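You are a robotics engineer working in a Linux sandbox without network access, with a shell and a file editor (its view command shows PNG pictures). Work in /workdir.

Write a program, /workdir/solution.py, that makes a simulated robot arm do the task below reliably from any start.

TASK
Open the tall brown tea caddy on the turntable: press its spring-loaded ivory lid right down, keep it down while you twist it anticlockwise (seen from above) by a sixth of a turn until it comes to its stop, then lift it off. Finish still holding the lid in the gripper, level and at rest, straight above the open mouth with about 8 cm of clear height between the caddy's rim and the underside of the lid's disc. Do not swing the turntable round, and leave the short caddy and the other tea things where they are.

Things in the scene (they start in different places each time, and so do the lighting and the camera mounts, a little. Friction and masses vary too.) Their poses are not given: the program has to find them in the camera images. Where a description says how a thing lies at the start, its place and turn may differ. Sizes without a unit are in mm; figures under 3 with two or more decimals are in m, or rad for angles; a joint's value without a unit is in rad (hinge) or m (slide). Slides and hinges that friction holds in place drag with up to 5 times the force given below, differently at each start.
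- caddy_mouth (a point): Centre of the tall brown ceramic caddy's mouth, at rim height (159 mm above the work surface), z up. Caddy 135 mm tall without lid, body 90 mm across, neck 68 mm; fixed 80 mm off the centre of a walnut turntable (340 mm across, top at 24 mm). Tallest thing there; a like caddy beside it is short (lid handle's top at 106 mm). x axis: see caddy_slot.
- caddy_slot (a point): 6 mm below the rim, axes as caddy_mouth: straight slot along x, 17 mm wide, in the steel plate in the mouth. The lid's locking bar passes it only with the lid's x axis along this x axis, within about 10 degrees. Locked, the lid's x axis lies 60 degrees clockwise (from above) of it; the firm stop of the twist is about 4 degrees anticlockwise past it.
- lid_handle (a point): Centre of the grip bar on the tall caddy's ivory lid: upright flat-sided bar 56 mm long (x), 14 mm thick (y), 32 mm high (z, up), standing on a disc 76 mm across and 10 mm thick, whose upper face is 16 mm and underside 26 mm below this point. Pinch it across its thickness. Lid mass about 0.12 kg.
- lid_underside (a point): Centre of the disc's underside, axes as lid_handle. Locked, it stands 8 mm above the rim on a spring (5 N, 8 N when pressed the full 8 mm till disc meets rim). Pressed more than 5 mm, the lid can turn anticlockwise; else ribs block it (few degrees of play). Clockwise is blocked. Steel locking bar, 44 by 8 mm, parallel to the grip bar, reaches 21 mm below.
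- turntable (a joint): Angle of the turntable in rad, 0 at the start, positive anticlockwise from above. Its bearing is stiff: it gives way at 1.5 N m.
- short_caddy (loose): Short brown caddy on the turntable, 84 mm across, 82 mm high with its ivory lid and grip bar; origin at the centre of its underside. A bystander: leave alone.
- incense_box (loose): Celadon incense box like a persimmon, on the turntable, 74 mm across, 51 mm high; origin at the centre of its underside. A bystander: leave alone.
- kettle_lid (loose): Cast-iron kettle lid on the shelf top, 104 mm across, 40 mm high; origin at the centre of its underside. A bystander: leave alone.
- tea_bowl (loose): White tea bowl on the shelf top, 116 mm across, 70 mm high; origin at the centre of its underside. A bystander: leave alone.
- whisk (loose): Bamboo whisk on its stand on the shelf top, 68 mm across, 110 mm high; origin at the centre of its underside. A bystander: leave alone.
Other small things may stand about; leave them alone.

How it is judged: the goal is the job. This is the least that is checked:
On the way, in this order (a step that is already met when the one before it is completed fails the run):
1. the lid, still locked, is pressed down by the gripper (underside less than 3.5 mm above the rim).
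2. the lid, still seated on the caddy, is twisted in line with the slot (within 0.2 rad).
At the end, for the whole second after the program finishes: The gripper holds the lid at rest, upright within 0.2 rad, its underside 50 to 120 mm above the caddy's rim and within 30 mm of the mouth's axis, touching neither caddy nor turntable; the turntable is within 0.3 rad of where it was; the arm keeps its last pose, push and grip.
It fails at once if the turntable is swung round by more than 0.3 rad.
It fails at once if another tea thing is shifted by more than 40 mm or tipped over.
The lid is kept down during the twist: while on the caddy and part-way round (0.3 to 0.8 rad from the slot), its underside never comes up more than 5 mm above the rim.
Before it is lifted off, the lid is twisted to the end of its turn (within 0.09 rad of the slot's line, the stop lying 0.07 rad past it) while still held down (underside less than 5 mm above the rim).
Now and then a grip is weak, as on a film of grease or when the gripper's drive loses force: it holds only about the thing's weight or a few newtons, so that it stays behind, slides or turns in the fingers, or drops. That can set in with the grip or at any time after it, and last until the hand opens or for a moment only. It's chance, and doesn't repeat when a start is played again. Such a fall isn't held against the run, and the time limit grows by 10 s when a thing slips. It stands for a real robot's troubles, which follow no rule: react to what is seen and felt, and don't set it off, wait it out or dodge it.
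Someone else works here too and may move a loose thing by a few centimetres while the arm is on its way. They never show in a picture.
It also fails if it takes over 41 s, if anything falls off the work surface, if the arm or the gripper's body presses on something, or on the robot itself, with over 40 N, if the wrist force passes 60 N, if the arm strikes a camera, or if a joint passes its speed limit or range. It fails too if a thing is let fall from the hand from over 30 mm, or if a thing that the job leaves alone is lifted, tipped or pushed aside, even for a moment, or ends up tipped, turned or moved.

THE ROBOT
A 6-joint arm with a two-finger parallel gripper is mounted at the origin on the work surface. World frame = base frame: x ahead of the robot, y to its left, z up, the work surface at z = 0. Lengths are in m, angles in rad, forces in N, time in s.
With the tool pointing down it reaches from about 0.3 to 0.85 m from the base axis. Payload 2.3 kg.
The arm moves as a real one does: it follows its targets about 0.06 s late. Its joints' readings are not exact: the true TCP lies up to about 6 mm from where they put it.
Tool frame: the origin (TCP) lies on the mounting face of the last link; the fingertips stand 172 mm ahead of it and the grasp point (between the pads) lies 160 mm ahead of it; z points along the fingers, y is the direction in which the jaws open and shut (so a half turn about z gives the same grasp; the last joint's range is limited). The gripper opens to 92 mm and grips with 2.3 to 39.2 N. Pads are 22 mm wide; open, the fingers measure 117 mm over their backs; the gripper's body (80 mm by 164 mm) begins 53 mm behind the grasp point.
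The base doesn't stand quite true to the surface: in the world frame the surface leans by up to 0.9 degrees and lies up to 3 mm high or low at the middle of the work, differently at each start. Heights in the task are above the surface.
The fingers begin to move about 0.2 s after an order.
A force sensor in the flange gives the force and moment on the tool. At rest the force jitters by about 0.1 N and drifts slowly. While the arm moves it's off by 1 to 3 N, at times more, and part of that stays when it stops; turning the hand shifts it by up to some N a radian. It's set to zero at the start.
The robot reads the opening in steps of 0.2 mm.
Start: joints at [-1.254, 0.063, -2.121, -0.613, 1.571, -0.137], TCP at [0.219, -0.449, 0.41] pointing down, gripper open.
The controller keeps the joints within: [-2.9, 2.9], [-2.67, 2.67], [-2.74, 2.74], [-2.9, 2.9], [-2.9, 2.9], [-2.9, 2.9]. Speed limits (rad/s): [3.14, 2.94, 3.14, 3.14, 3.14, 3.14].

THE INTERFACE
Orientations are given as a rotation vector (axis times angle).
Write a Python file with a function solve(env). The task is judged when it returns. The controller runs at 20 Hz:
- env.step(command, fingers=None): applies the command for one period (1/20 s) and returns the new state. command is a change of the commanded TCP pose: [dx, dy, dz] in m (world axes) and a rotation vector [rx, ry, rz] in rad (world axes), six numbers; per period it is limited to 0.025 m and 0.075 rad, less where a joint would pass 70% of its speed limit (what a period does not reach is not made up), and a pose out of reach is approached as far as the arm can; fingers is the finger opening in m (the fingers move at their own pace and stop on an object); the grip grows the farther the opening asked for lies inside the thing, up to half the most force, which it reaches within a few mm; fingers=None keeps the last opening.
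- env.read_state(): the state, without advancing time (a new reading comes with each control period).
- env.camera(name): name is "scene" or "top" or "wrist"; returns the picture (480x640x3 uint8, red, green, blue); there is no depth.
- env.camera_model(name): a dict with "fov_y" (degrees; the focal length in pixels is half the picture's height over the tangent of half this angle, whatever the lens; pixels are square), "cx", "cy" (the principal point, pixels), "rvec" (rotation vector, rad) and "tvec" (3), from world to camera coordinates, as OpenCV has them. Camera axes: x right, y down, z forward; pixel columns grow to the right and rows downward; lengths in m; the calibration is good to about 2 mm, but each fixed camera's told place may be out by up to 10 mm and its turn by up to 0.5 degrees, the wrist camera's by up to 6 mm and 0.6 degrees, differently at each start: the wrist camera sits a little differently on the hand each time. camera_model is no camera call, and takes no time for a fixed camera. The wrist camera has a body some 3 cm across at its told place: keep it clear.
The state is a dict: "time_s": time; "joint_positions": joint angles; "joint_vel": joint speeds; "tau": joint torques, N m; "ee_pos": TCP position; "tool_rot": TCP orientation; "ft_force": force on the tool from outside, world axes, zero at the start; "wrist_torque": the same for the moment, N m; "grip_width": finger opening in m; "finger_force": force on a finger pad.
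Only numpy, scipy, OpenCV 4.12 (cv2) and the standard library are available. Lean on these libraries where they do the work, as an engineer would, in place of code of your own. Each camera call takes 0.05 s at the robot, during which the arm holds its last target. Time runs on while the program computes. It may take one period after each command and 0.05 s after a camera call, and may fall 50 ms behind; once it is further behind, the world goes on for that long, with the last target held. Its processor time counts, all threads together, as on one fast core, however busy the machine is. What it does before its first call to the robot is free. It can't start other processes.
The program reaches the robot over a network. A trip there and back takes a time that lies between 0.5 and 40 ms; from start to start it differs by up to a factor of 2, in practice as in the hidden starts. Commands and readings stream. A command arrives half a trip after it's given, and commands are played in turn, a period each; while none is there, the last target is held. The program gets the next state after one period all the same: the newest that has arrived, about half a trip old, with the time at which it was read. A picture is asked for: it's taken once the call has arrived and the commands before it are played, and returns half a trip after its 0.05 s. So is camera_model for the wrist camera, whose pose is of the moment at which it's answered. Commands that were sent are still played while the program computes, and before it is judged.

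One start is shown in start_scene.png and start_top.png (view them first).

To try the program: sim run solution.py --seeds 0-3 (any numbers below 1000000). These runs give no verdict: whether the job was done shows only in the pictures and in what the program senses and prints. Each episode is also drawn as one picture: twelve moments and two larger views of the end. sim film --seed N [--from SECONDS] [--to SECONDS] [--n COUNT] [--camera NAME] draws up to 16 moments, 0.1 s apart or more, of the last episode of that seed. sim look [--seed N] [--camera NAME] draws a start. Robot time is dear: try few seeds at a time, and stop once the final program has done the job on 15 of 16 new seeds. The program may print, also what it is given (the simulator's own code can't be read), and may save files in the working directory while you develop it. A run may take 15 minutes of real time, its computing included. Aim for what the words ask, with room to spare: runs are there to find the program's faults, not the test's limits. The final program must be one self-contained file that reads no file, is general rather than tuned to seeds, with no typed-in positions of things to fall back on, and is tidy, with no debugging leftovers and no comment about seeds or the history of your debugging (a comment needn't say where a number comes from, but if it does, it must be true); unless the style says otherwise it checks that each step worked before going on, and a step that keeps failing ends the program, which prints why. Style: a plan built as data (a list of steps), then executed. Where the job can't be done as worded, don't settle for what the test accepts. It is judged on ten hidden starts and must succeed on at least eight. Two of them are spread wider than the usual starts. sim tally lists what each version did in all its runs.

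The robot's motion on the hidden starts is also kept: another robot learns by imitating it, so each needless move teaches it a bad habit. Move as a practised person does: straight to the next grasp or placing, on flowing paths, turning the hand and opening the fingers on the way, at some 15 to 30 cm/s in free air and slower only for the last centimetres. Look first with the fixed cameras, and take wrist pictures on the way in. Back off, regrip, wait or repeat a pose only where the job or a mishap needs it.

View /workdir/start_scene.png

View /workdir/start_top.png

```bash
cd /workdir; ls -la; sim --help; sim run --help; sim look --help; sim film --help; nproc; python3 -c "import matplotlib; print(matplotlib.__version__)"
```

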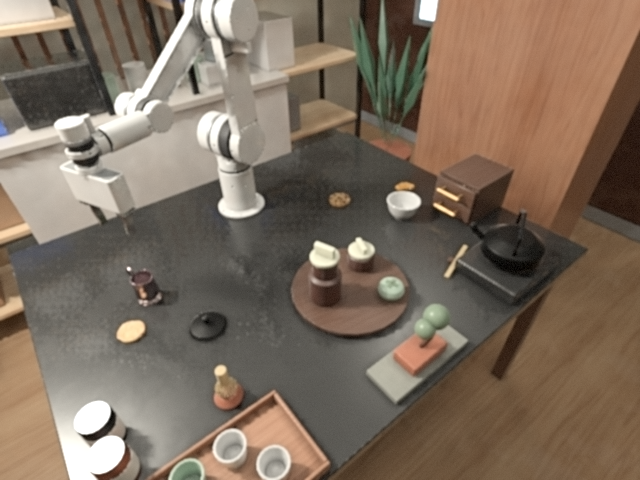

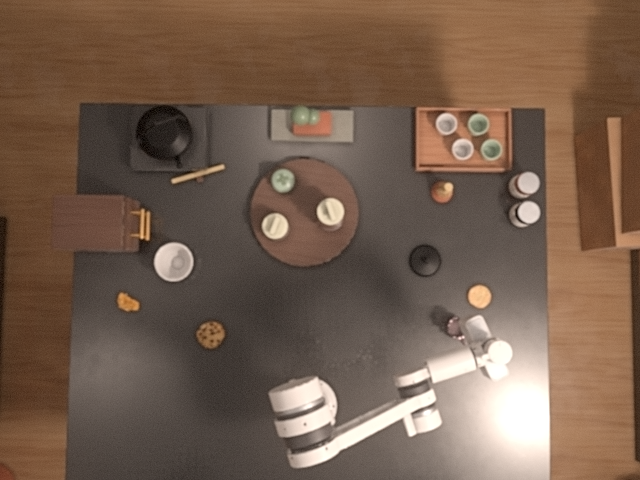

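```text
total 820
drwxr-xr-x  3 agent agent   4096 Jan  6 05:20 .
drwxr-xr-x 23 root  root    4096 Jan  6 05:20 ..
drwxr-xr-x  2 agent agent   4096 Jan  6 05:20 pics
-rw-r--r--  1 agent agent 409414 Jan  1  1970 start_scene.png
-rw-r--r--  1 agent agent 414712 Jan  1  1970 start_top.png
usage: sim [-h] {run,look,film,tally} ...

positional arguments:
  {run,look,film,tally}

options:
  -h, --help            show this help message and exit
usage: sim run [-h] [--seeds SEEDS] [--film] program

positional arguments:
  program

options:
  -h, --help     show this help message and exit
  --seeds SEEDS
  --film
usage: sim look [-h] [--seed SEED] [--camera CAMERA]

options:
  -h, --help       show this help message and exit
  --seed SEED
  --camera CAMERA
usage: sim film [-h] [--seed SEED] [--from START] [--to STOP] [--n N]
                [--camera CAMERA]

options:
  -h, --help       show this help message and exit
  --seed SEED
  --from START
  --to STOP
  --n N
  --camera CAMERA
4
Traceback (most recent call last):
  File "<string>", line 1, in <module>
    import matplotlib; print(matplotlib.__version__)
    ^^^^^^^^^^^^^^^^^
ModuleNotFoundError: No module named 'matplotlib'
```

```bash
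cd /workdir; for s in 1 2 3; do for c in scene top wrist; do sim look --seed $s --camera $c; done; done; ls pics; sim tally
```

```text
picture: /workdir/pics/look_1.png
picture: /workdir/pics/look_2.png
picture: /workdir/pics/look_3.png
picture: /workdir/pics/look_4.png
picture: /workdir/pics/look_5.png
picture: /workdir/pics/look_6.png
picture: /workdir/pics/look_7.png
picture: /workdir/pics/look_8.png
picture: /workdir/pics/look_9.png
look_1.png
look_2.png
look_3.png
look_4.png
look_5.png
look_6.png
look_7.png
look_8.png
look_9.png
no runs yet
```

```bash
cd /workdir; python3 -c "
import cv2,numpy as np
im=[cv2.imread(f'pics/look_{i}.png') for i in range(1,10)]
print(im[0].shape)
cv2.imwrite('m.png',np.vstack([np.hstack(im[i:i+3]) for i in (0,3,6)]))"
```

View /workdir/m.png

```text
(480, 640, 3)
```

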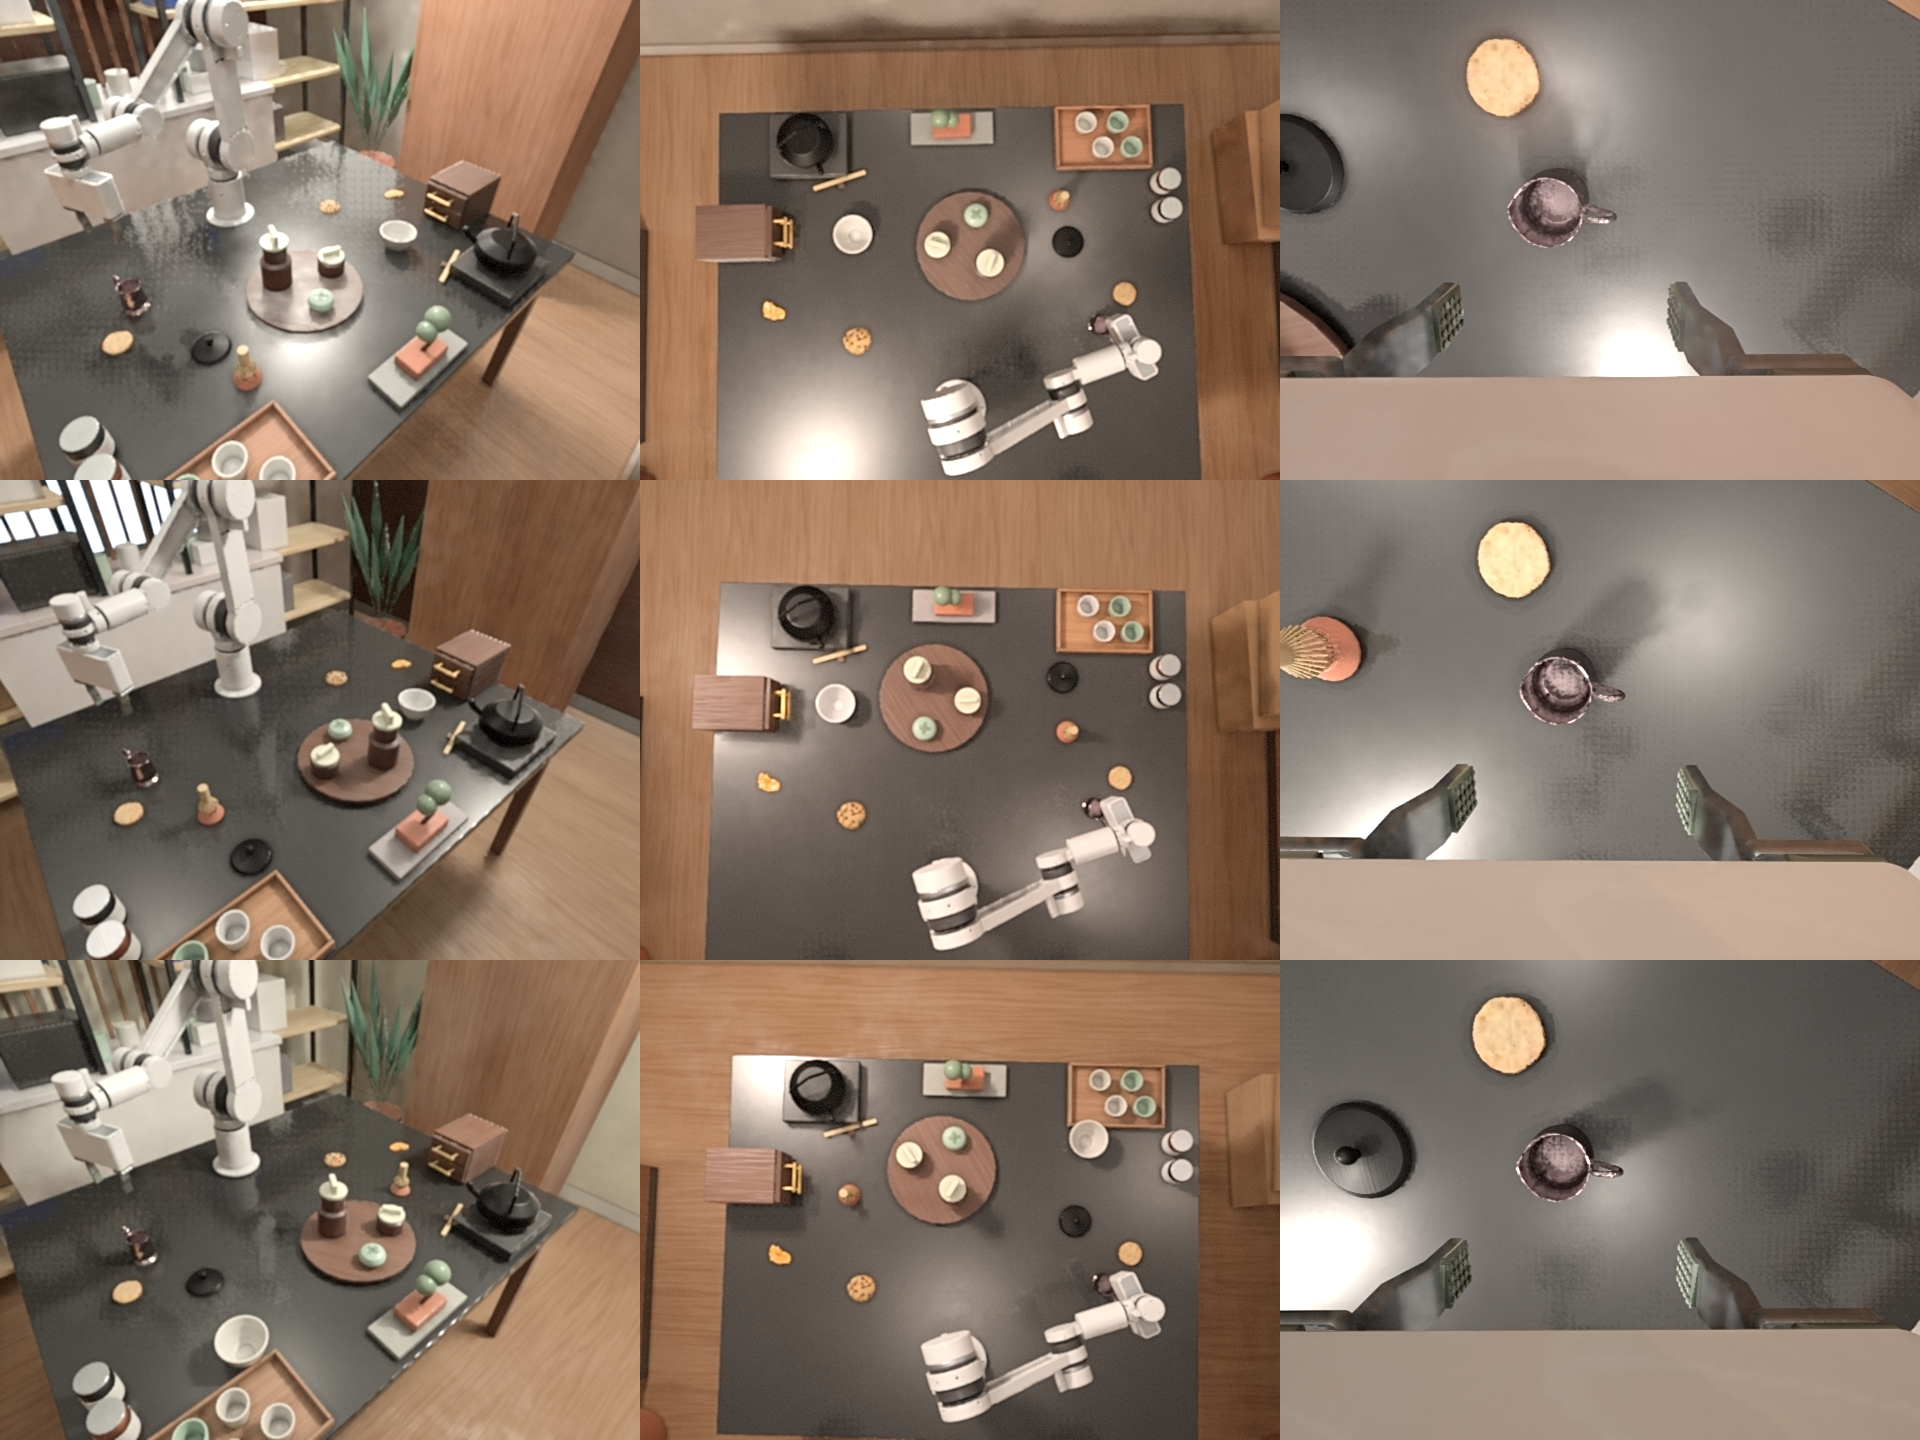

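```bash
cd /workdir; mkdir -p data; cat > cap.py <<'E'
import numpy as np, pickle, time, os
def solve(env):
    d={}
    for c in ("top","scene","wrist"):
        d[c]=(env.camera(c),env.camera_model(c))
    d['state']=env.read_state()
    n=len([f for f in os.listdir('/workdir/data') if f.startswith('cap')])
    pickle.dump(d,open(f'/workdir/data/cap{n:02d}.pkl','wb'))
    print(n,{c:d[c][1] for c in ("top","scene","wrist")},d['state'])
E
time sim run cap.py --seeds 0-1; ls data
```

```text
seed 0: ran (1.56 s)
  peaks (forces smoothed over 0.04 s; joint_speed as a share of its limit): {'wrist_N': 0.01, 'joint_speed': 0.0}
  printed:
    1 {'top': {'fov_y': 40.73116747657523, 'cx': 317.07511388732416, 'cy': 238.2528565402061, 'rvec': array([ 2.17217015, -2.19503414,  0.06482799]), 'tvec': array([-0.00916241,  0.52625009,  1.99355213])}, 'scene': {'fov_y': 63.1003814968505, 'cx': 319.71357319444274, 'cy': 249.866783281182, 'rvec': array([ 2.08909825,  0.98257784, -0.4465114 ]), 'tvec': array([-0.32335626, -0.14832947,  1.48701478])}, 'wrist': {'fov_y': 67.29992654554651, 'cx': 322.31442422975505, 'cy': 236.46279596478644, 'rvec': array([-0.68883074,  2.98181537,  0.38559578]), 'tvec': array([-0.01285781,  0.45031078,  0.52170424])}} {'time_s': 0.25, 'joint_positions': array([-1.25399058,  0.06341756, -2.12154692, -0.61257025,  1.57080322,
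           -0.13700599]), 'joint_vel': array([-0.00191877,  0.00058681,  0.00156667, -0.00188446,  0.00088579,
            0.0002778 ]), 'tau': array([-5.78766088e-03, -1.82385865e+01,  1.37735358e+01, -3.77163311e+00,
            5.39117898e-02, -5.87888048e-02]), 'ee_pos': array([ 0.21913568, -0.44916655,  0.40961153]), 'tool_rot': array([-2.66337012e+00,  1.66421000e+00,  1.91942205e-03]), 'ft_force': array([-0.14501228, -0.23894399,  0.0232207 ]), 'wrist_torque': array([-0.00103871,  0.00324516,  0.00961003]), 'finger_force': 0.0, 'grip_width': 0.091863}
seed 1: ran (1.55 s)
  peaks (forces smoothed over 0.04 s; joint_speed as a share of its limit): {'wrist_N': 0.02, 'joint_speed': 0.0}
  printed:
    0 {'top': {'fov_y': 40.73116747657523, 'cx': 317.07511388732416, 'cy': 238.2528565402061, 'rvec': array([ 2.16589032, -2.21022226,  0.0612594 ]), 'tvec': array([0.02039014, 0.51689377, 2.01318497])}, 'scene': {'fov_y': 63.1003814968505, 'cx': 319.71357319444274, 'cy': 249.866783281182, 'rvec': array([ 2.06794498,  0.94400607, -0.46059717]), 'tvec': array([-0.33876316, -0.13828159,  1.47380239])}, 'wrist': {'fov_y': 67.29992654554651, 'cx': 322.31442422975505, 'cy': 236.46279596478644, 'rvec': array([-0.68882597,  2.98190723,  0.38510039]), 'tvec': array([-0.01291686,  0.45069181,  0.52178444])}} {'time_s': 0.2417, 'joint_positions': array([-1.2540135 ,  0.06391783, -2.12071356, -0.61256709,  1.57079463,
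           -0.13699921]), 'joint_vel': array([-0.00067129, -0.00142842,  0.00088241,  0.00053652, -0.00144666,
            0.00053354]), 'tau': array([  0.2169685 , -15.73549434,  15.58258694,  -3.62525591,
             0.05953732,   0.06735291]), 'ee_pos': array([ 0.21920619, -0.44941943,  0.40975637]), 'tool_rot': array([-2.66353046e+00,  1.66436517e+00,  1.53040994e-03]), 'ft_force': array([-0.00014306,  0.10209495,  0.11392688]), 'wrist_torque': array([ 0.0012978 , -0.00249634,  0.00735045]), 'finger_force': 0.0, 'grip_width': 0.091863}
2 run
cap00.pkl
cap01.pkl

real	0m2.583s
user	0m0.020s
sys	0m0.005s
```

```bash
cd /workdir; rm data/*; cat > cap.py <<'E'
import numpy as np, pickle
def solve(env):
    d={}
    for c in ("top","scene","wrist"):
        d[c]=(env.camera(c),env.camera_model(c))
    d['state']=env.read_state()
    n=int(abs(d['top'][1]['tvec'][2])*1e7)%100000
    pickle.dump(d,open(f'/workdir/data/cap{n:05d}.pkl','wb'))
    print(n)
E
sim run cap.py --seeds 0-15 | grep -v -e peaks -e printed | paste - - ; cat > v1.py <<'E'
import pickle,glob,cv2,numpy as np
from scipy.spatial.transform import Rotation as R
T=[];S=[]
for f in sorted(glob.glob('data/cap*')):
    d=pickle.load(open(f,'rb'))
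    T.append(cv2.resize(d['top'][0][130:310,220:400],None,fx=2.5,fy=2.5,interpolation=cv2.INTER_CUBIC))
    S.append(cv2.resize(d['scene'][0][180:360,250:430],None,fx=2.5,fy=2.5,interpolation=cv2.INTER_CUBIC))
    for c in ('top','scene'):
        m=d[c][1]; Rm=R.from_rotvec(m['rvec']); print(c,np.round(-Rm.inv().apply(m['tvec']),3),end=' ')
    m=d['wrist'][1]; Rm=R.from_rotvec(m['rvec']); s=d['state']; Rt=R.from_rotvec(s['tool_rot'])
    print(np.round(Rt.inv().apply(-Rm.inv().apply(m['tvec'])-s['ee_pos']),4), np.round((Rt.inv()*Rm.inv()).as_rotvec(),4))
print(np.round((Rt.inv()*Rm.inv()).as_matrix(),3),Rt.as_matrix())
for n,L in (('t',T),('s',S)):
    cv2.imwrite(n+'.png',np.vstack([np.hstack(L[i:i+4]) for i in range(0,16,4)])[...,::-1])
E
python3 v1.py
```

View /workdir/t.png

View /workdir/s.png

```text
seed 0: ran (1.56 s)	    35521
seed 1: ran (1.55 s)	    31849
seed 2: ran (1.56 s)	    34229
seed 3: ran (1.52 s)	    58129
seed 4: ran (1.56 s)	    50249
seed 5: ran (1.53 s)	    1143
seed 6: ran (1.52 s)	    51327
seed 7: ran (1.55 s)	    68059
seed 8: ran (1.56 s)	    40223
seed 9: ran (1.54 s)	    58782
seed 10: ran (1.57 s)	    76350
seed 11: ran (1.57 s)	    61265
seed 12: ran (1.53 s)	    79348
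seed 13: ran (1.56 s)	    53848
seed 14: ran (1.52 s)	    37812
seed 15: ran (1.52 s)	    60100
16 run	
top [ 0.381 -0.016  2.029] scene [ 1.158 -0.563  0.823] [0.0684 0.0131 0.0194] [-0.2002 -0.2009  1.5613]
top [3.940e-01 1.000e-03 2.041e+00] scene [ 1.164 -0.562  0.797] [0.0684 0.0131 0.0194] [-0.2002 -0.2009  1.5612]
top [ 0.378 -0.007  2.048] scene [ 1.166 -0.542  0.824] [0.0684 0.0131 0.0194] [-0.2002 -0.2009  1.5612]
top [ 0.391 -0.029  2.024] scene [ 1.15  -0.55   0.844] [0.0684 0.0131 0.0194] [-0.2002 -0.2009  1.5613]
top [0.387 0.013 2.038] scene [ 1.162 -0.545  0.831] [0.0684 0.0131 0.0194] [-0.2002 -0.2009  1.5613]
top [0.413 0.007 2.039] scene [ 1.19  -0.54   0.801] [0.0684 0.0131 0.0194] [-0.2002 -0.2009  1.5613]
top [ 0.388 -0.009  2.045] scene [ 1.173 -0.522  0.831] [0.0684 0.0131 0.0194] [-0.2002 -0.2009  1.5613]
top [ 0.428 -0.02   2.039] scene [ 1.161 -0.547  0.833] [0.0684 0.0131 0.0194] [-0.2002 -0.2009  1.5613]
top [ 0.423 -0.012  2.05 ] scene [ 1.179 -0.542  0.826] [0.0684 0.0131 0.0194] [-0.2002 -0.2009  1.5613]
top [ 0.365 -0.011  2.045] scene [ 1.156 -0.551  0.835] [0.0684 0.0131 0.0194] [-0.2002 -0.2009  1.5613]
top [0.404 0.011 2.047] scene [ 1.163 -0.529  0.813] [0.0684 0.0131 0.0194] [-0.2002 -0.2008  1.5613]
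top [ 0.375 -0.022  2.045] scene [ 1.148 -0.576  0.806] [0.0684 0.0131 0.0194] [-0.2002 -0.2009  1.5612]
top [0.363 0.    2.048] scene [ 1.139 -0.521  0.832] [0.0684 0.0131 0.0194] [-0.2002 -0.2009  1.5613]
top [ 0.35  -0.037  2.025] scene [ 1.137 -0.566  0.804] [0.0684 0.0131 0.0194] [-0.2002 -0.2009  1.5612]
top [ 0.429 -0.025  2.053] scene [ 1.161 -0.539  0.821] [0.0684 0.0131 0.0194] [-0.2002 -0.2009  1.5613]
top [0.368 0.02  2.033] scene [ 1.147 -0.528  0.85 ] [0.0684 0.0131 0.0194] [-0.2002 -0.2009  1.5612]
[[ 0.    -0.968 -0.253]
 [ 1.     0.    -0.   ]
 [ 0.    -0.253  0.968]] [[ 4.38374157e-01 -8.98792350e-01 -6.40062112e-04]
 [-8.98790171e-01 -4.38374520e-01  2.00230713e-03]
 [-2.08024526e-03 -3.02478166e-04 -9.99997791e-01]]
```

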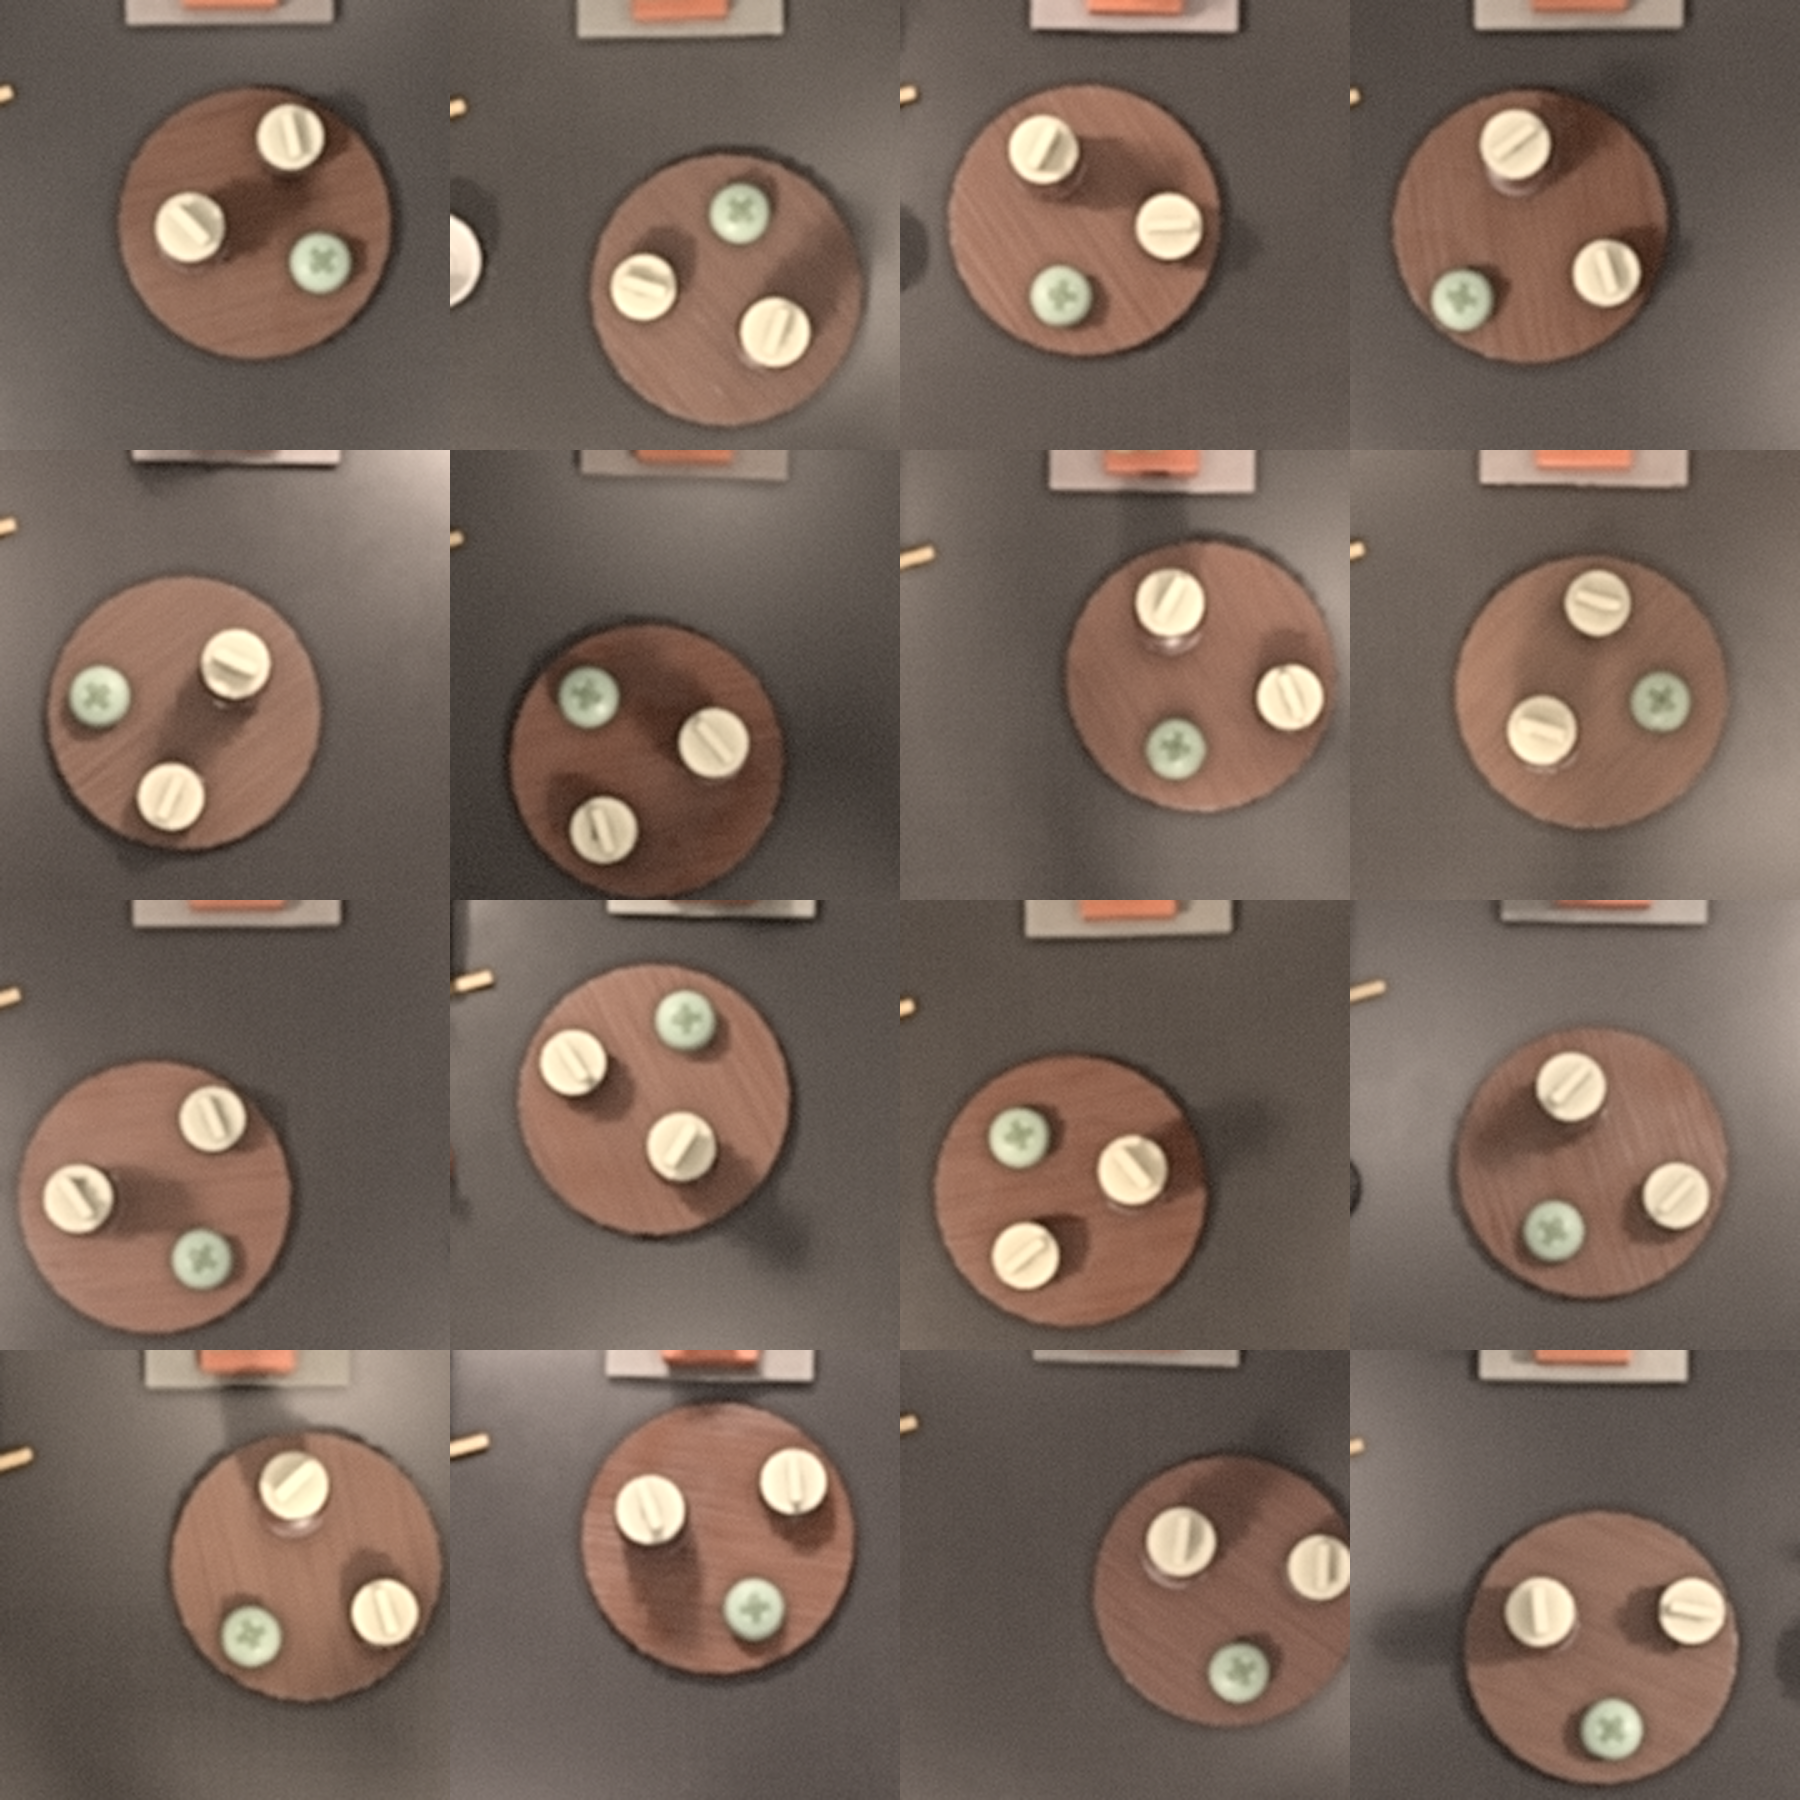

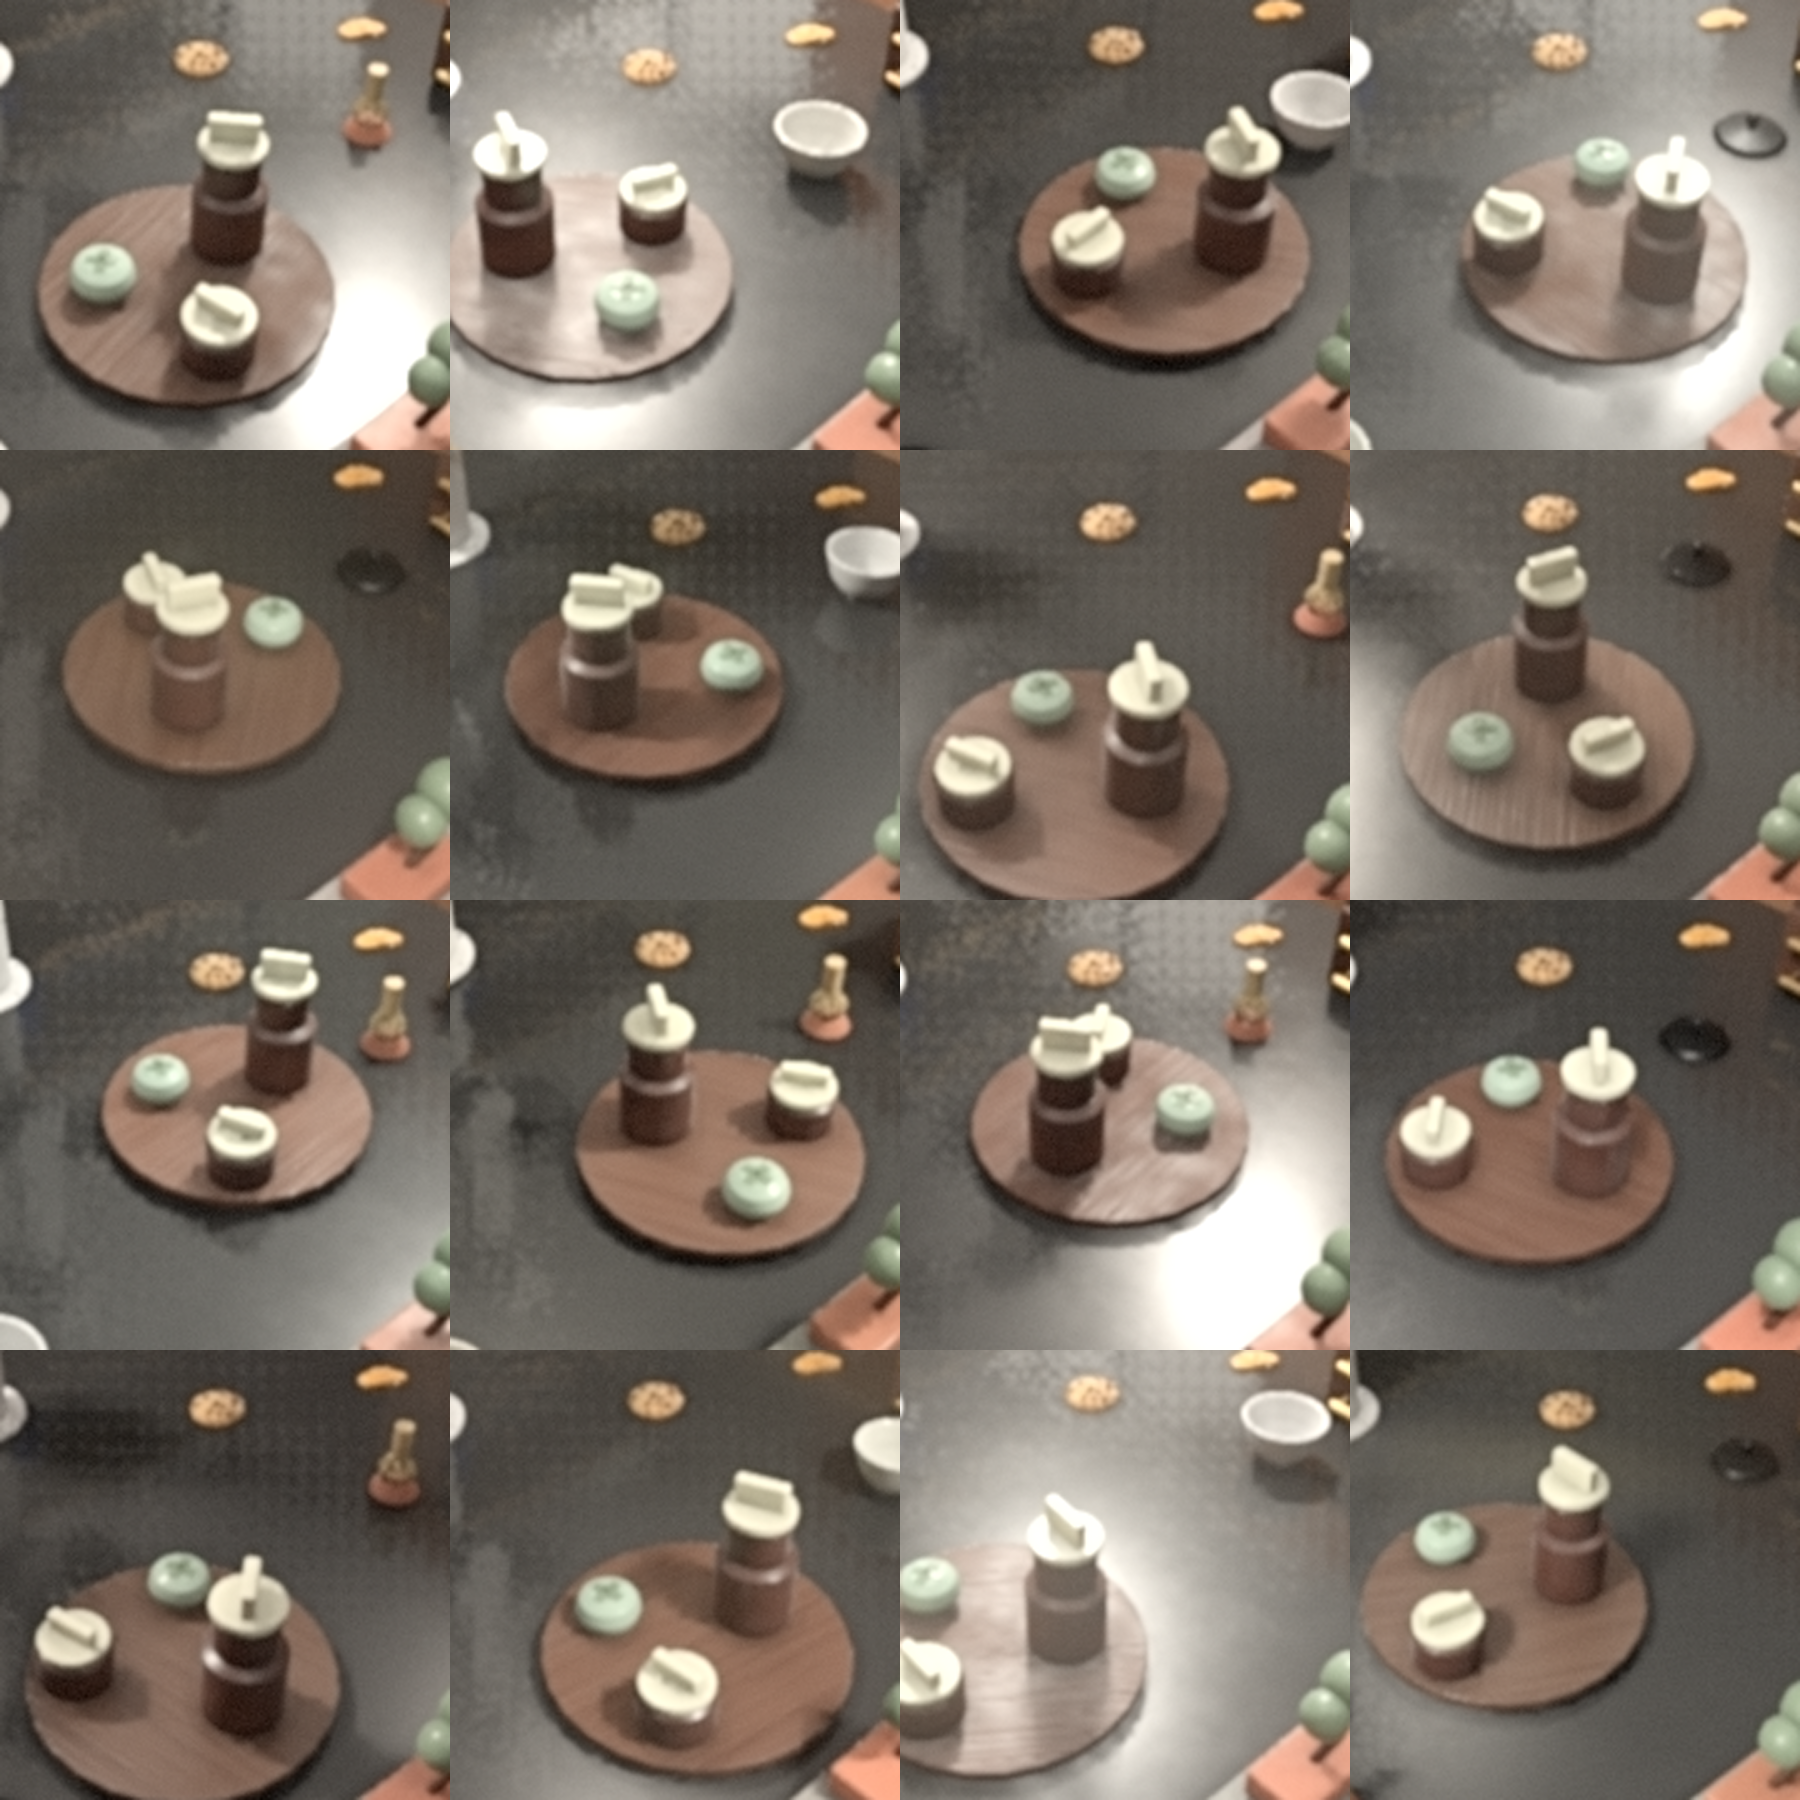

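```bash
cd /workdir; cat > coarse.py <<'E'
import cv2
import numpy as np
from scipy.spatial.transform import Rotation
cv2.setNumThreads(1)
RIM_Z=0.159; DISC_R=0.038; DISC_T=0.010; BAR=(0.056,0.014,0.032); TRAVEL=0.008
DISC_Z=RIM_Z+TRAVEL+DISC_T
SHORT_DISC_Z=0.085

class Camera:
    def __init__(self, model):
        self.f = 240.0 / np.tan(np.radians(model["fov_y"]) / 2)
        self.c = np.array([model["cx"], model["cy"]])
        self.R = Rotation.from_rotvec(model["rvec"]).as_matrix()
        self.t = np.asarray(model["tvec"], float)
    @property
    def centre(self): return -self.R.T @ self.t
    def project(self, points):
        q = points @ self.R.T + self.t
        return self.f * q[..., :2] / q[..., 2:] + self.c
    def at_height(self, pixel, z):
        ray = self.R.T @ np.append((np.asarray(pixel) - self.c) / self.f, 1.0)
        return self.centre + ray * (z - self.centre[2]) / ray[2]

def sample(image, pixels):
    flat = pixels.reshape(-1, pixels.shape[-2], 2).astype(np.float32)
    out = cv2.remap(image, flat, None, cv2.INTER_LINEAR, borderMode=cv2.BORDER_REPLICATE)
    return out.reshape(pixels.shape[:-1] + image.shape[2:])

def circle(radius, n=32):
    a = np.linspace(0, 2 * np.pi, n, endpoint=False)
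    return radius * np.stack([np.cos(a), np.sin(a), 0 * a], 1)

def lid_candidates(image, cam):
    rgb = cv2.GaussianBlur(image, (0, 0), 1.0).astype(np.float32) + 1
    r, g, b = cv2.split(rgb)
    radius = DISC_R * cam.f / (cam.centre[2] - DISC_Z)
    n = int(radius * 1.45)
    d = np.hypot(*np.mgrid[-n:n + 1, -n:n + 1])
    match = cv2.matchTemplate(g, np.clip(radius - d, 0, 1).astype(np.float32), cv2.TM_CCOEFF_NORMED)
    peaks = np.argwhere((match > 0.6) & (match == cv2.dilate(match, np.ones((15, 15)))))
    found = []
    for v, u in peaks:
        px = np.array([u + n, v + n], float)
        inside = np.median(sample(rgb, px + circle(0.7 * radius)[:, :2]), 0)
        around = sample(rgb, px + circle(1.4 * radius)[:, :2])
        walnut = np.mean(around[:, 0] > 1.2 * around[:, 1])
        print('   ',px,round(match[v,u],2),np.round(inside),np.round(inside[1:]/inside[:2],2),round(walnut,2), np.round(np.median(around[:,0]/around[:,1]),2)) if walnut>0.2 else 0
    return found
if __name__=="__main__":
    import pickle,glob,time
    for f in sorted(glob.glob('data/cap*')):
        d=pickle.load(open(f,'rb')); t=time.time()
        lid_candidates(d['top'][0],Camera(d['top'][1])); print(f,time.time()-t)
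E
python3 coarse.py
```

```text
    [163.  62.] 0.61 [174. 131. 100.] [0.75 0.76] 1.0 1.34
    [445. 119.] 0.69 [211. 186. 166.] [0.88 0.89] 1.0 1.4
    [462. 145.] 0.7 [215. 188. 169.] [0.87 0.9 ] 0.84 1.38
    [492. 146.] 0.65 [163. 156. 132.] [0.96 0.84] 0.94 1.37
    [336. 184.] 0.94 [245. 228. 196.] [0.93 0.86] 0.91 1.42
    [591. 189.] 0.62 [116.  82.  53.] [0.7  0.64] 1.0 1.45
    [592. 215.] 0.63 [117.  83.  54.] [0.71 0.64] 1.0 1.44
    [295. 221.] 0.91 [250. 233. 200.] [0.93 0.86] 1.0 1.36
    [347. 235.] 0.9 [202. 204. 176.] [1.01 0.87] 1.0 1.37
    [ 38. 254.] 0.6 [176. 132. 101.] [0.75 0.76] 1.0 1.34
data/cap01143.pkl 0.014095783233642578
    [444. 122.] 0.68 [218. 189. 166.] [0.87 0.88] 1.0 1.47
    [341. 130.] 0.62 [182. 168. 151.] [0.92 0.9 ] 0.25 1.11
    [492. 147.] 0.67 [180. 169. 140.] [0.94 0.83] 1.0 1.44
    [462. 148.] 0.7 [219. 189. 167.] [0.86 0.88] 0.91 1.45
    [335. 215.] 0.88 [204. 204. 175.] [1.   0.86] 1.0 1.3
    [297. 245.] 0.93 [254. 239. 203.] [0.94 0.85] 1.0 1.31
    [349. 263.] 0.92 [255. 239. 204.] [0.94 0.85] 1.0 1.31
    [481. 325.] 0.73 [190. 174. 161.] [0.92 0.92] 0.28 1.13
    [584. 416.] 0.62 [160. 113.  79.] [0.71 0.7 ] 1.0 1.42
data/cap31849.pkl 0.011852264404296875
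    [446. 126.] 0.64 [226. 192. 169.] [0.85 0.88] 1.0 1.42
    [463. 151.] 0.66 [232. 198. 177.] [0.86 0.9 ] 0.88 1.42
    [ 89. 183.] 0.61 [256. 255. 240.] [1.   0.94] 0.5 1.21
    [276. 189.] 0.87 [253. 239. 204.] [0.95 0.85] 1.0 1.35
    [327. 220.] 0.96 [256. 240. 206.] [0.94 0.86] 1.0 1.39
    [590. 226.] 0.66 [122.  83.  54.] [0.68 0.65] 1.0 1.48
    [283. 248.] 0.88 [211. 209. 180.] [0.99 0.86] 1.0 1.36
    [ 84. 267.] 0.64 [208. 189. 176.] [0.91 0.93] 0.5 1.18
    [474. 327.] 0.66 [222. 201. 189.] [0.91 0.94] 0.31 1.13
data/cap34229.pkl 0.011480569839477539
    [446. 121.] 0.7 [211. 184. 162.] [0.87 0.88] 1.0 1.48
    [341. 128.] 0.62 [180. 163. 147.] [0.91 0.9 ] 0.25 1.12
    [463. 148.] 0.71 [205. 176. 154.] [0.86 0.87] 0.97 1.47
    [494. 148.] 0.64 [162. 146. 120.] [0.9  0.82] 1.0 1.47
    [527. 181.] 0.73 [180. 159. 148.] [0.88 0.93] 0.22 1.16
    [285. 187.] 0.91 [248. 228. 195.] [0.92 0.86] 1.0 1.38
    [322. 239.] 0.94 [245. 225. 194.] [0.92 0.86] 1.0 1.41
    [ 36. 243.] 0.61 [170. 124.  92.] [0.73 0.74] 1.0 1.39
    [264. 250.] 0.9 [200. 200. 173.] [1.   0.86] 0.78 1.35
data/cap35521.pkl 0.010593652725219727
    [405. 111.] 0.71 [255. 250. 236.] [0.98 0.95] 0.53 1.23
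    [283. 115.] 0.67 [205. 184. 170.] [0.9  0.92] 0.34 1.13
    [344. 116.] 0.66 [229. 203. 189.] [0.89 0.93] 0.44 1.16
    [531. 178.] 0.84 [244. 235. 227.] [0.96 0.96] 0.22 1.13
    [531. 208.] 0.8 [232. 218. 211.] [0.94 0.97] 0.25 1.13
    [314. 214.] 0.87 [255. 240. 207.] [0.94 0.86] 1.0 1.3
    [260. 227.] 0.88 [208. 207. 179.] [0.99 0.86] 1.0 1.31
    [288. 268.] 0.96 [254. 235. 202.] [0.93 0.86] 1.0 1.33
    [476. 322.] 0.64 [221. 203. 190.] [0.92 0.94] 0.31 1.14
data/cap37812.pkl 0.011127710342407227
    [321.  22.] 0.61 [92. 60. 46.] [0.66 0.76] 1.0 1.56
    [560.  29.] 0.6 [95. 62. 46.] [0.65 0.74] 1.0 1.56
    [450. 123.] 0.65 [172. 149. 135.] [0.86 0.91] 1.0 1.42
    [344. 129.] 0.69 [158. 139. 125.] [0.88 0.9 ] 0.25 1.12
    [465. 153.] 0.7 [196. 171. 153.] [0.87 0.89] 0.91 1.38
    [494. 154.] 0.63 [164. 152. 125.] [0.92 0.82] 1.0 1.37
    [528. 186.] 0.81 [179. 170. 159.] [0.95 0.94] 0.28 1.15
    [275. 229.] 0.9 [173. 174. 148.] [1.   0.85] 1.0 1.45
    [325. 247.] 0.93 [230. 212. 180.] [0.92 0.85] 1.0 1.47
    [281. 282.] 0.96 [213. 196. 167.] [0.92 0.85] 1.0 1.46
data/cap40223.pkl 0.010825634002685547
    [350. 133.] 0.68 [210. 184. 170.] [0.88 0.92] 0.25 1.14
    [ 19. 147.] 0.61 [188. 141. 105.] [0.75 0.74] 1.0 1.34
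    [471. 155.] 0.62 [236. 205. 183.] [0.87 0.9 ] 0.88 1.39
    [501. 155.] 0.63 [201. 181. 149.] [0.9  0.82] 1.0 1.4
    [535. 188.] 0.77 [236. 212. 202.] [0.9  0.95] 0.28 1.14
    [328. 191.] 0.92 [255. 241. 206.] [0.95 0.85] 1.0 1.36
    [376. 229.] 0.96 [255. 242. 206.] [0.95 0.85] 0.88 1.37
    [330. 250.] 0.87 [189. 187. 159.] [0.99 0.85] 1.0 1.35
    [617. 374.] 0.6 [166. 120.  86.] [0.72 0.72] 1.0 1.39
data/cap50249.pkl 0.01091623306274414
    [223. 118.] 0.65 [143. 129. 118.] [0.9  0.91] 0.28 1.12
    [343. 125.] 0.62 [200. 174. 158.] [0.87 0.91] 0.5 1.22
    [448. 126.] 0.61 [241. 204. 181.] [0.85 0.89] 1.0 1.42
    [465. 152.] 0.69 [241. 205. 180.] [0.85 0.88] 0.88 1.39
    [495. 152.] 0.63 [204. 184. 151.] [0.9  0.82] 1.0 1.39
    [530. 186.] 0.79 [217. 196. 183.] [0.9  0.93] 0.31 1.17
    [319. 191.] 0.97 [224. 204. 172.] [0.91 0.84] 1.0 1.33
    [449. 192.] 0.63 [253. 226. 208.] [0.9  0.92] 0.22 1.14
    [531. 216.] 0.78 [206. 189. 177.] [0.92 0.93] 0.22 1.17
    [344. 230.] 0.88 [177. 174. 147.] [0.98 0.85] 1.0 1.32
    [296. 242.] 0.92 [249. 226. 191.] [0.91 0.84] 1.0 1.32
    [ 37. 307.] 0.61 [162. 113.  80.] [0.7  0.71] 1.0 1.45
    [476. 334.] 0.62 [187. 167. 154.] [0.9  0.92] 0.22 1.13
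data/cap51327.pkl 0.010777711868286133
    [448. 120.] 0.71 [205. 179. 163.] [0.87 0.91] 1.0 1.39
    [344. 128.] 0.64 [175. 157. 143.] [0.9  0.91] 0.25 1.13
    [465. 145.] 0.7 [208. 181. 164.] [0.87 0.91] 0.88 1.36
    [304. 217.] 0.93 [243. 225. 194.] [0.93 0.86] 0.88 1.35
    [563. 245.] 0.62 [115.  81.  57.] [0.7  0.71] 0.75 1.44
    [250. 249.] 0.87 [242. 224. 193.] [0.93 0.86] 1.0 1.31
    [300. 273.] 0.87 [192. 193. 167.] [1.   0.87] 1.0 1.36
data/cap53848.pkl 0.010605573654174805
    [295. 116.] 0.62 [214. 197. 176.] [0.92 0.9 ] 0.31 1.11
    [355. 117.] 0.6 [190. 176. 159.] [0.92 0.9 ] 0.47 1.19
    [458. 119.] 0.63 [207. 179. 159.] [0.87 0.89] 1.0 1.4
    [475. 146.] 0.61 [214. 187. 166.] [0.87 0.89] 0.91 1.38
    [505. 147.] 0.61 [164. 157. 131.] [0.96 0.83] 0.94 1.37
    [313. 177.] 0.84 [209. 209. 180.] [1.   0.86] 1.0 1.35
    [542. 179.] 0.73 [214. 197. 186.] [0.92 0.94] 0.22 1.12
    [268. 194.] 0.92 [256. 243. 210.] [0.95 0.86] 1.0 1.34
    [543. 210.] 0.7 [209. 196. 186.] [0.94 0.95] 0.22 1.12
    [311. 227.] 0.87 [252. 234. 201.] [0.93 0.86] 1.0 1.36
    [484. 322.] 0.64 [207. 190. 179.] [0.92 0.94] 0.38 1.12
data/cap58129.pkl 0.010853290557861328
    [487.  19.] 0.64 [147. 104.  73.] [0.71 0.7 ] 1.0 1.43
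    [203.  30.] 0.65 [164. 119.  84.] [0.72 0.71] 1.0 1.39
    [444. 122.] 0.69 [219. 186. 164.] [0.85 0.88] 1.0 1.44
    [341. 130.] 0.61 [174. 157. 138.] [0.9  0.88] 0.25 1.14
    [461. 147.] 0.69 [216. 185. 162.] [0.86 0.87] 0.97 1.42
    [491. 148.] 0.64 [169. 148. 120.] [0.87 0.81] 1.0 1.42
    [436. 176.] 0.61 [235. 212. 194.] [0.9  0.91] 0.34 1.15
    [526. 178.] 0.72 [192. 169. 155.] [0.88 0.92] 0.22 1.17
    [266. 225.] 0.88 [206. 200. 169.] [0.97 0.84] 1.0 1.44
    [312. 238.] 0.91 [254. 231. 193.] [0.91 0.84] 1.0 1.46
    [269. 272.] 0.94 [255. 237. 200.] [0.93 0.84] 1.0 1.42
    [482. 326.] 0.7 [228. 207. 191.] [0.91 0.92] 0.22 1.13
data/cap58782.pkl 0.011231184005737305
    [458. 122.] 0.61 [239. 211. 192.] [0.88 0.91] 0.91 1.3
    [351. 125.] 0.67 [193. 176. 163.] [0.91 0.93] 0.25 1.12
    [441. 151.] 0.61 [237. 189. 162.] [0.8  0.86] 0.97 1.29
    [308. 204.] 0.92 [246. 228. 197.] [0.93 0.86] 1.0 1.34
    [350. 248.] 0.94 [245. 227. 197.] [0.92 0.87] 1.0 1.3
    [302. 261.] 0.88 [189. 188. 164.] [1.   0.87] 1.0 1.34
    [485. 325.] 0.67 [231. 214. 204.] [0.93 0.96] 0.22 1.13
data/cap60100.pkl 0.010100126266479492
    [331.  29.] 0.61 [155. 111.  78.] [0.72 0.71] 1.0 1.43
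    [313. 122.] 0.61 [188. 165. 130.] [0.88 0.79] 0.81 1.38
    [453. 123.] 0.63 [232. 204. 185.] [0.88 0.9 ] 1.0 1.47
    [500. 149.] 0.63 [203. 179. 143.] [0.88 0.8 ] 1.0 1.44
    [470. 150.] 0.7 [243. 211. 188.] [0.87 0.89] 0.88 1.45
    [533. 182.] 0.77 [214. 194. 178.] [0.91 0.92] 0.34 1.17
    [338. 185.] 0.91 [255. 246. 209.] [0.96 0.85] 1.0 1.33
    [373. 234.] 0.96 [255. 241. 205.] [0.94 0.85] 1.0 1.34
    [320. 244.] 0.88 [207. 206. 175.] [1.   0.85] 1.0 1.33
    [ 56. 294.] 0.64 [130.  85.  56.] [0.66 0.65] 1.0 1.53
    [485. 326.] 0.61 [180. 166. 154.] [0.92 0.93] 0.31 1.12
data/cap61265.pkl 0.011038064956665039
    [341.  51.] 0.68 [203. 160. 130.] [0.79 0.81] 1.0 1.29
    [247.  57.] 0.63 [195. 151. 116.] [0.77 0.77] 1.0 1.31
    [353. 124.] 0.61 [213. 193. 179.] [0.9  0.93] 0.44 1.15
    [475. 153.] 0.61 [207. 185. 166.] [0.9 0.9] 0.91 1.41
    [357. 182.] 0.95 [256. 247. 217.] [0.97 0.88] 0.94 1.4
    [299. 193.] 0.92 [256. 247. 216.] [0.96 0.88] 1.0 1.38
    [341. 232.] 0.87 [213. 213. 187.] [1.   0.88] 1.0 1.4
    [484. 328.] 0.62 [215. 197. 189.] [0.92 0.96] 0.31 1.12
    [ 50. 383.] 0.69 [155. 114.  83.] [0.73 0.73] 1.0 1.38
data/cap68059.pkl 0.010428905487060547
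    [126.  41.] 0.62 [168. 119.  86.] [0.71 0.72] 1.0 1.43
    [282.  44.] 0.63 [138.  96.  67.] [0.7 0.7] 1.0 1.46
    [448. 120.] 0.67 [206. 175. 157.] [0.85 0.9 ] 1.0 1.48
    [464. 147.] 0.76 [204. 173. 155.] [0.85 0.89] 0.94 1.46
    [493. 148.] 0.7 [167. 154. 128.] [0.93 0.83] 1.0 1.43
    [526. 181.] 0.74 [177. 160. 153.] [0.91 0.96] 0.38 1.18
    [332. 207.] 0.91 [237. 217. 187.] [0.92 0.86] 1.0 1.37
    [388. 217.] 0.94 [234. 214. 184.] [0.91 0.86] 0.88 1.36
    [355. 259.] 0.89 [186. 186. 161.] [1.   0.86] 1.0 1.34
    [ 57. 363.] 0.63 [176. 126.  94.] [0.72 0.75] 0.78 1.4
    [556. 376.] 0.66 [115.  77.  53.] [0.67 0.69] 0.78 1.53
data/cap76350.pkl 0.011657953262329102
    [343. 128.] 0.66 [207. 190. 173.] [0.92 0.91] 0.22 1.12
    [ 40. 208.] 0.6 [135.  97.  73.] [0.72 0.75] 1.0 1.4
    [297. 234.] 0.91 [252. 233. 202.] [0.93 0.86] 1.0 1.32
    [357. 234.] 0.94 [255. 238. 208.] [0.94 0.87] 0.78 1.3
    [325. 281.] 0.88 [203. 205. 179.] [1.01 0.87] 1.0 1.31
data/cap79348.pkl 0.009230375289916992
```

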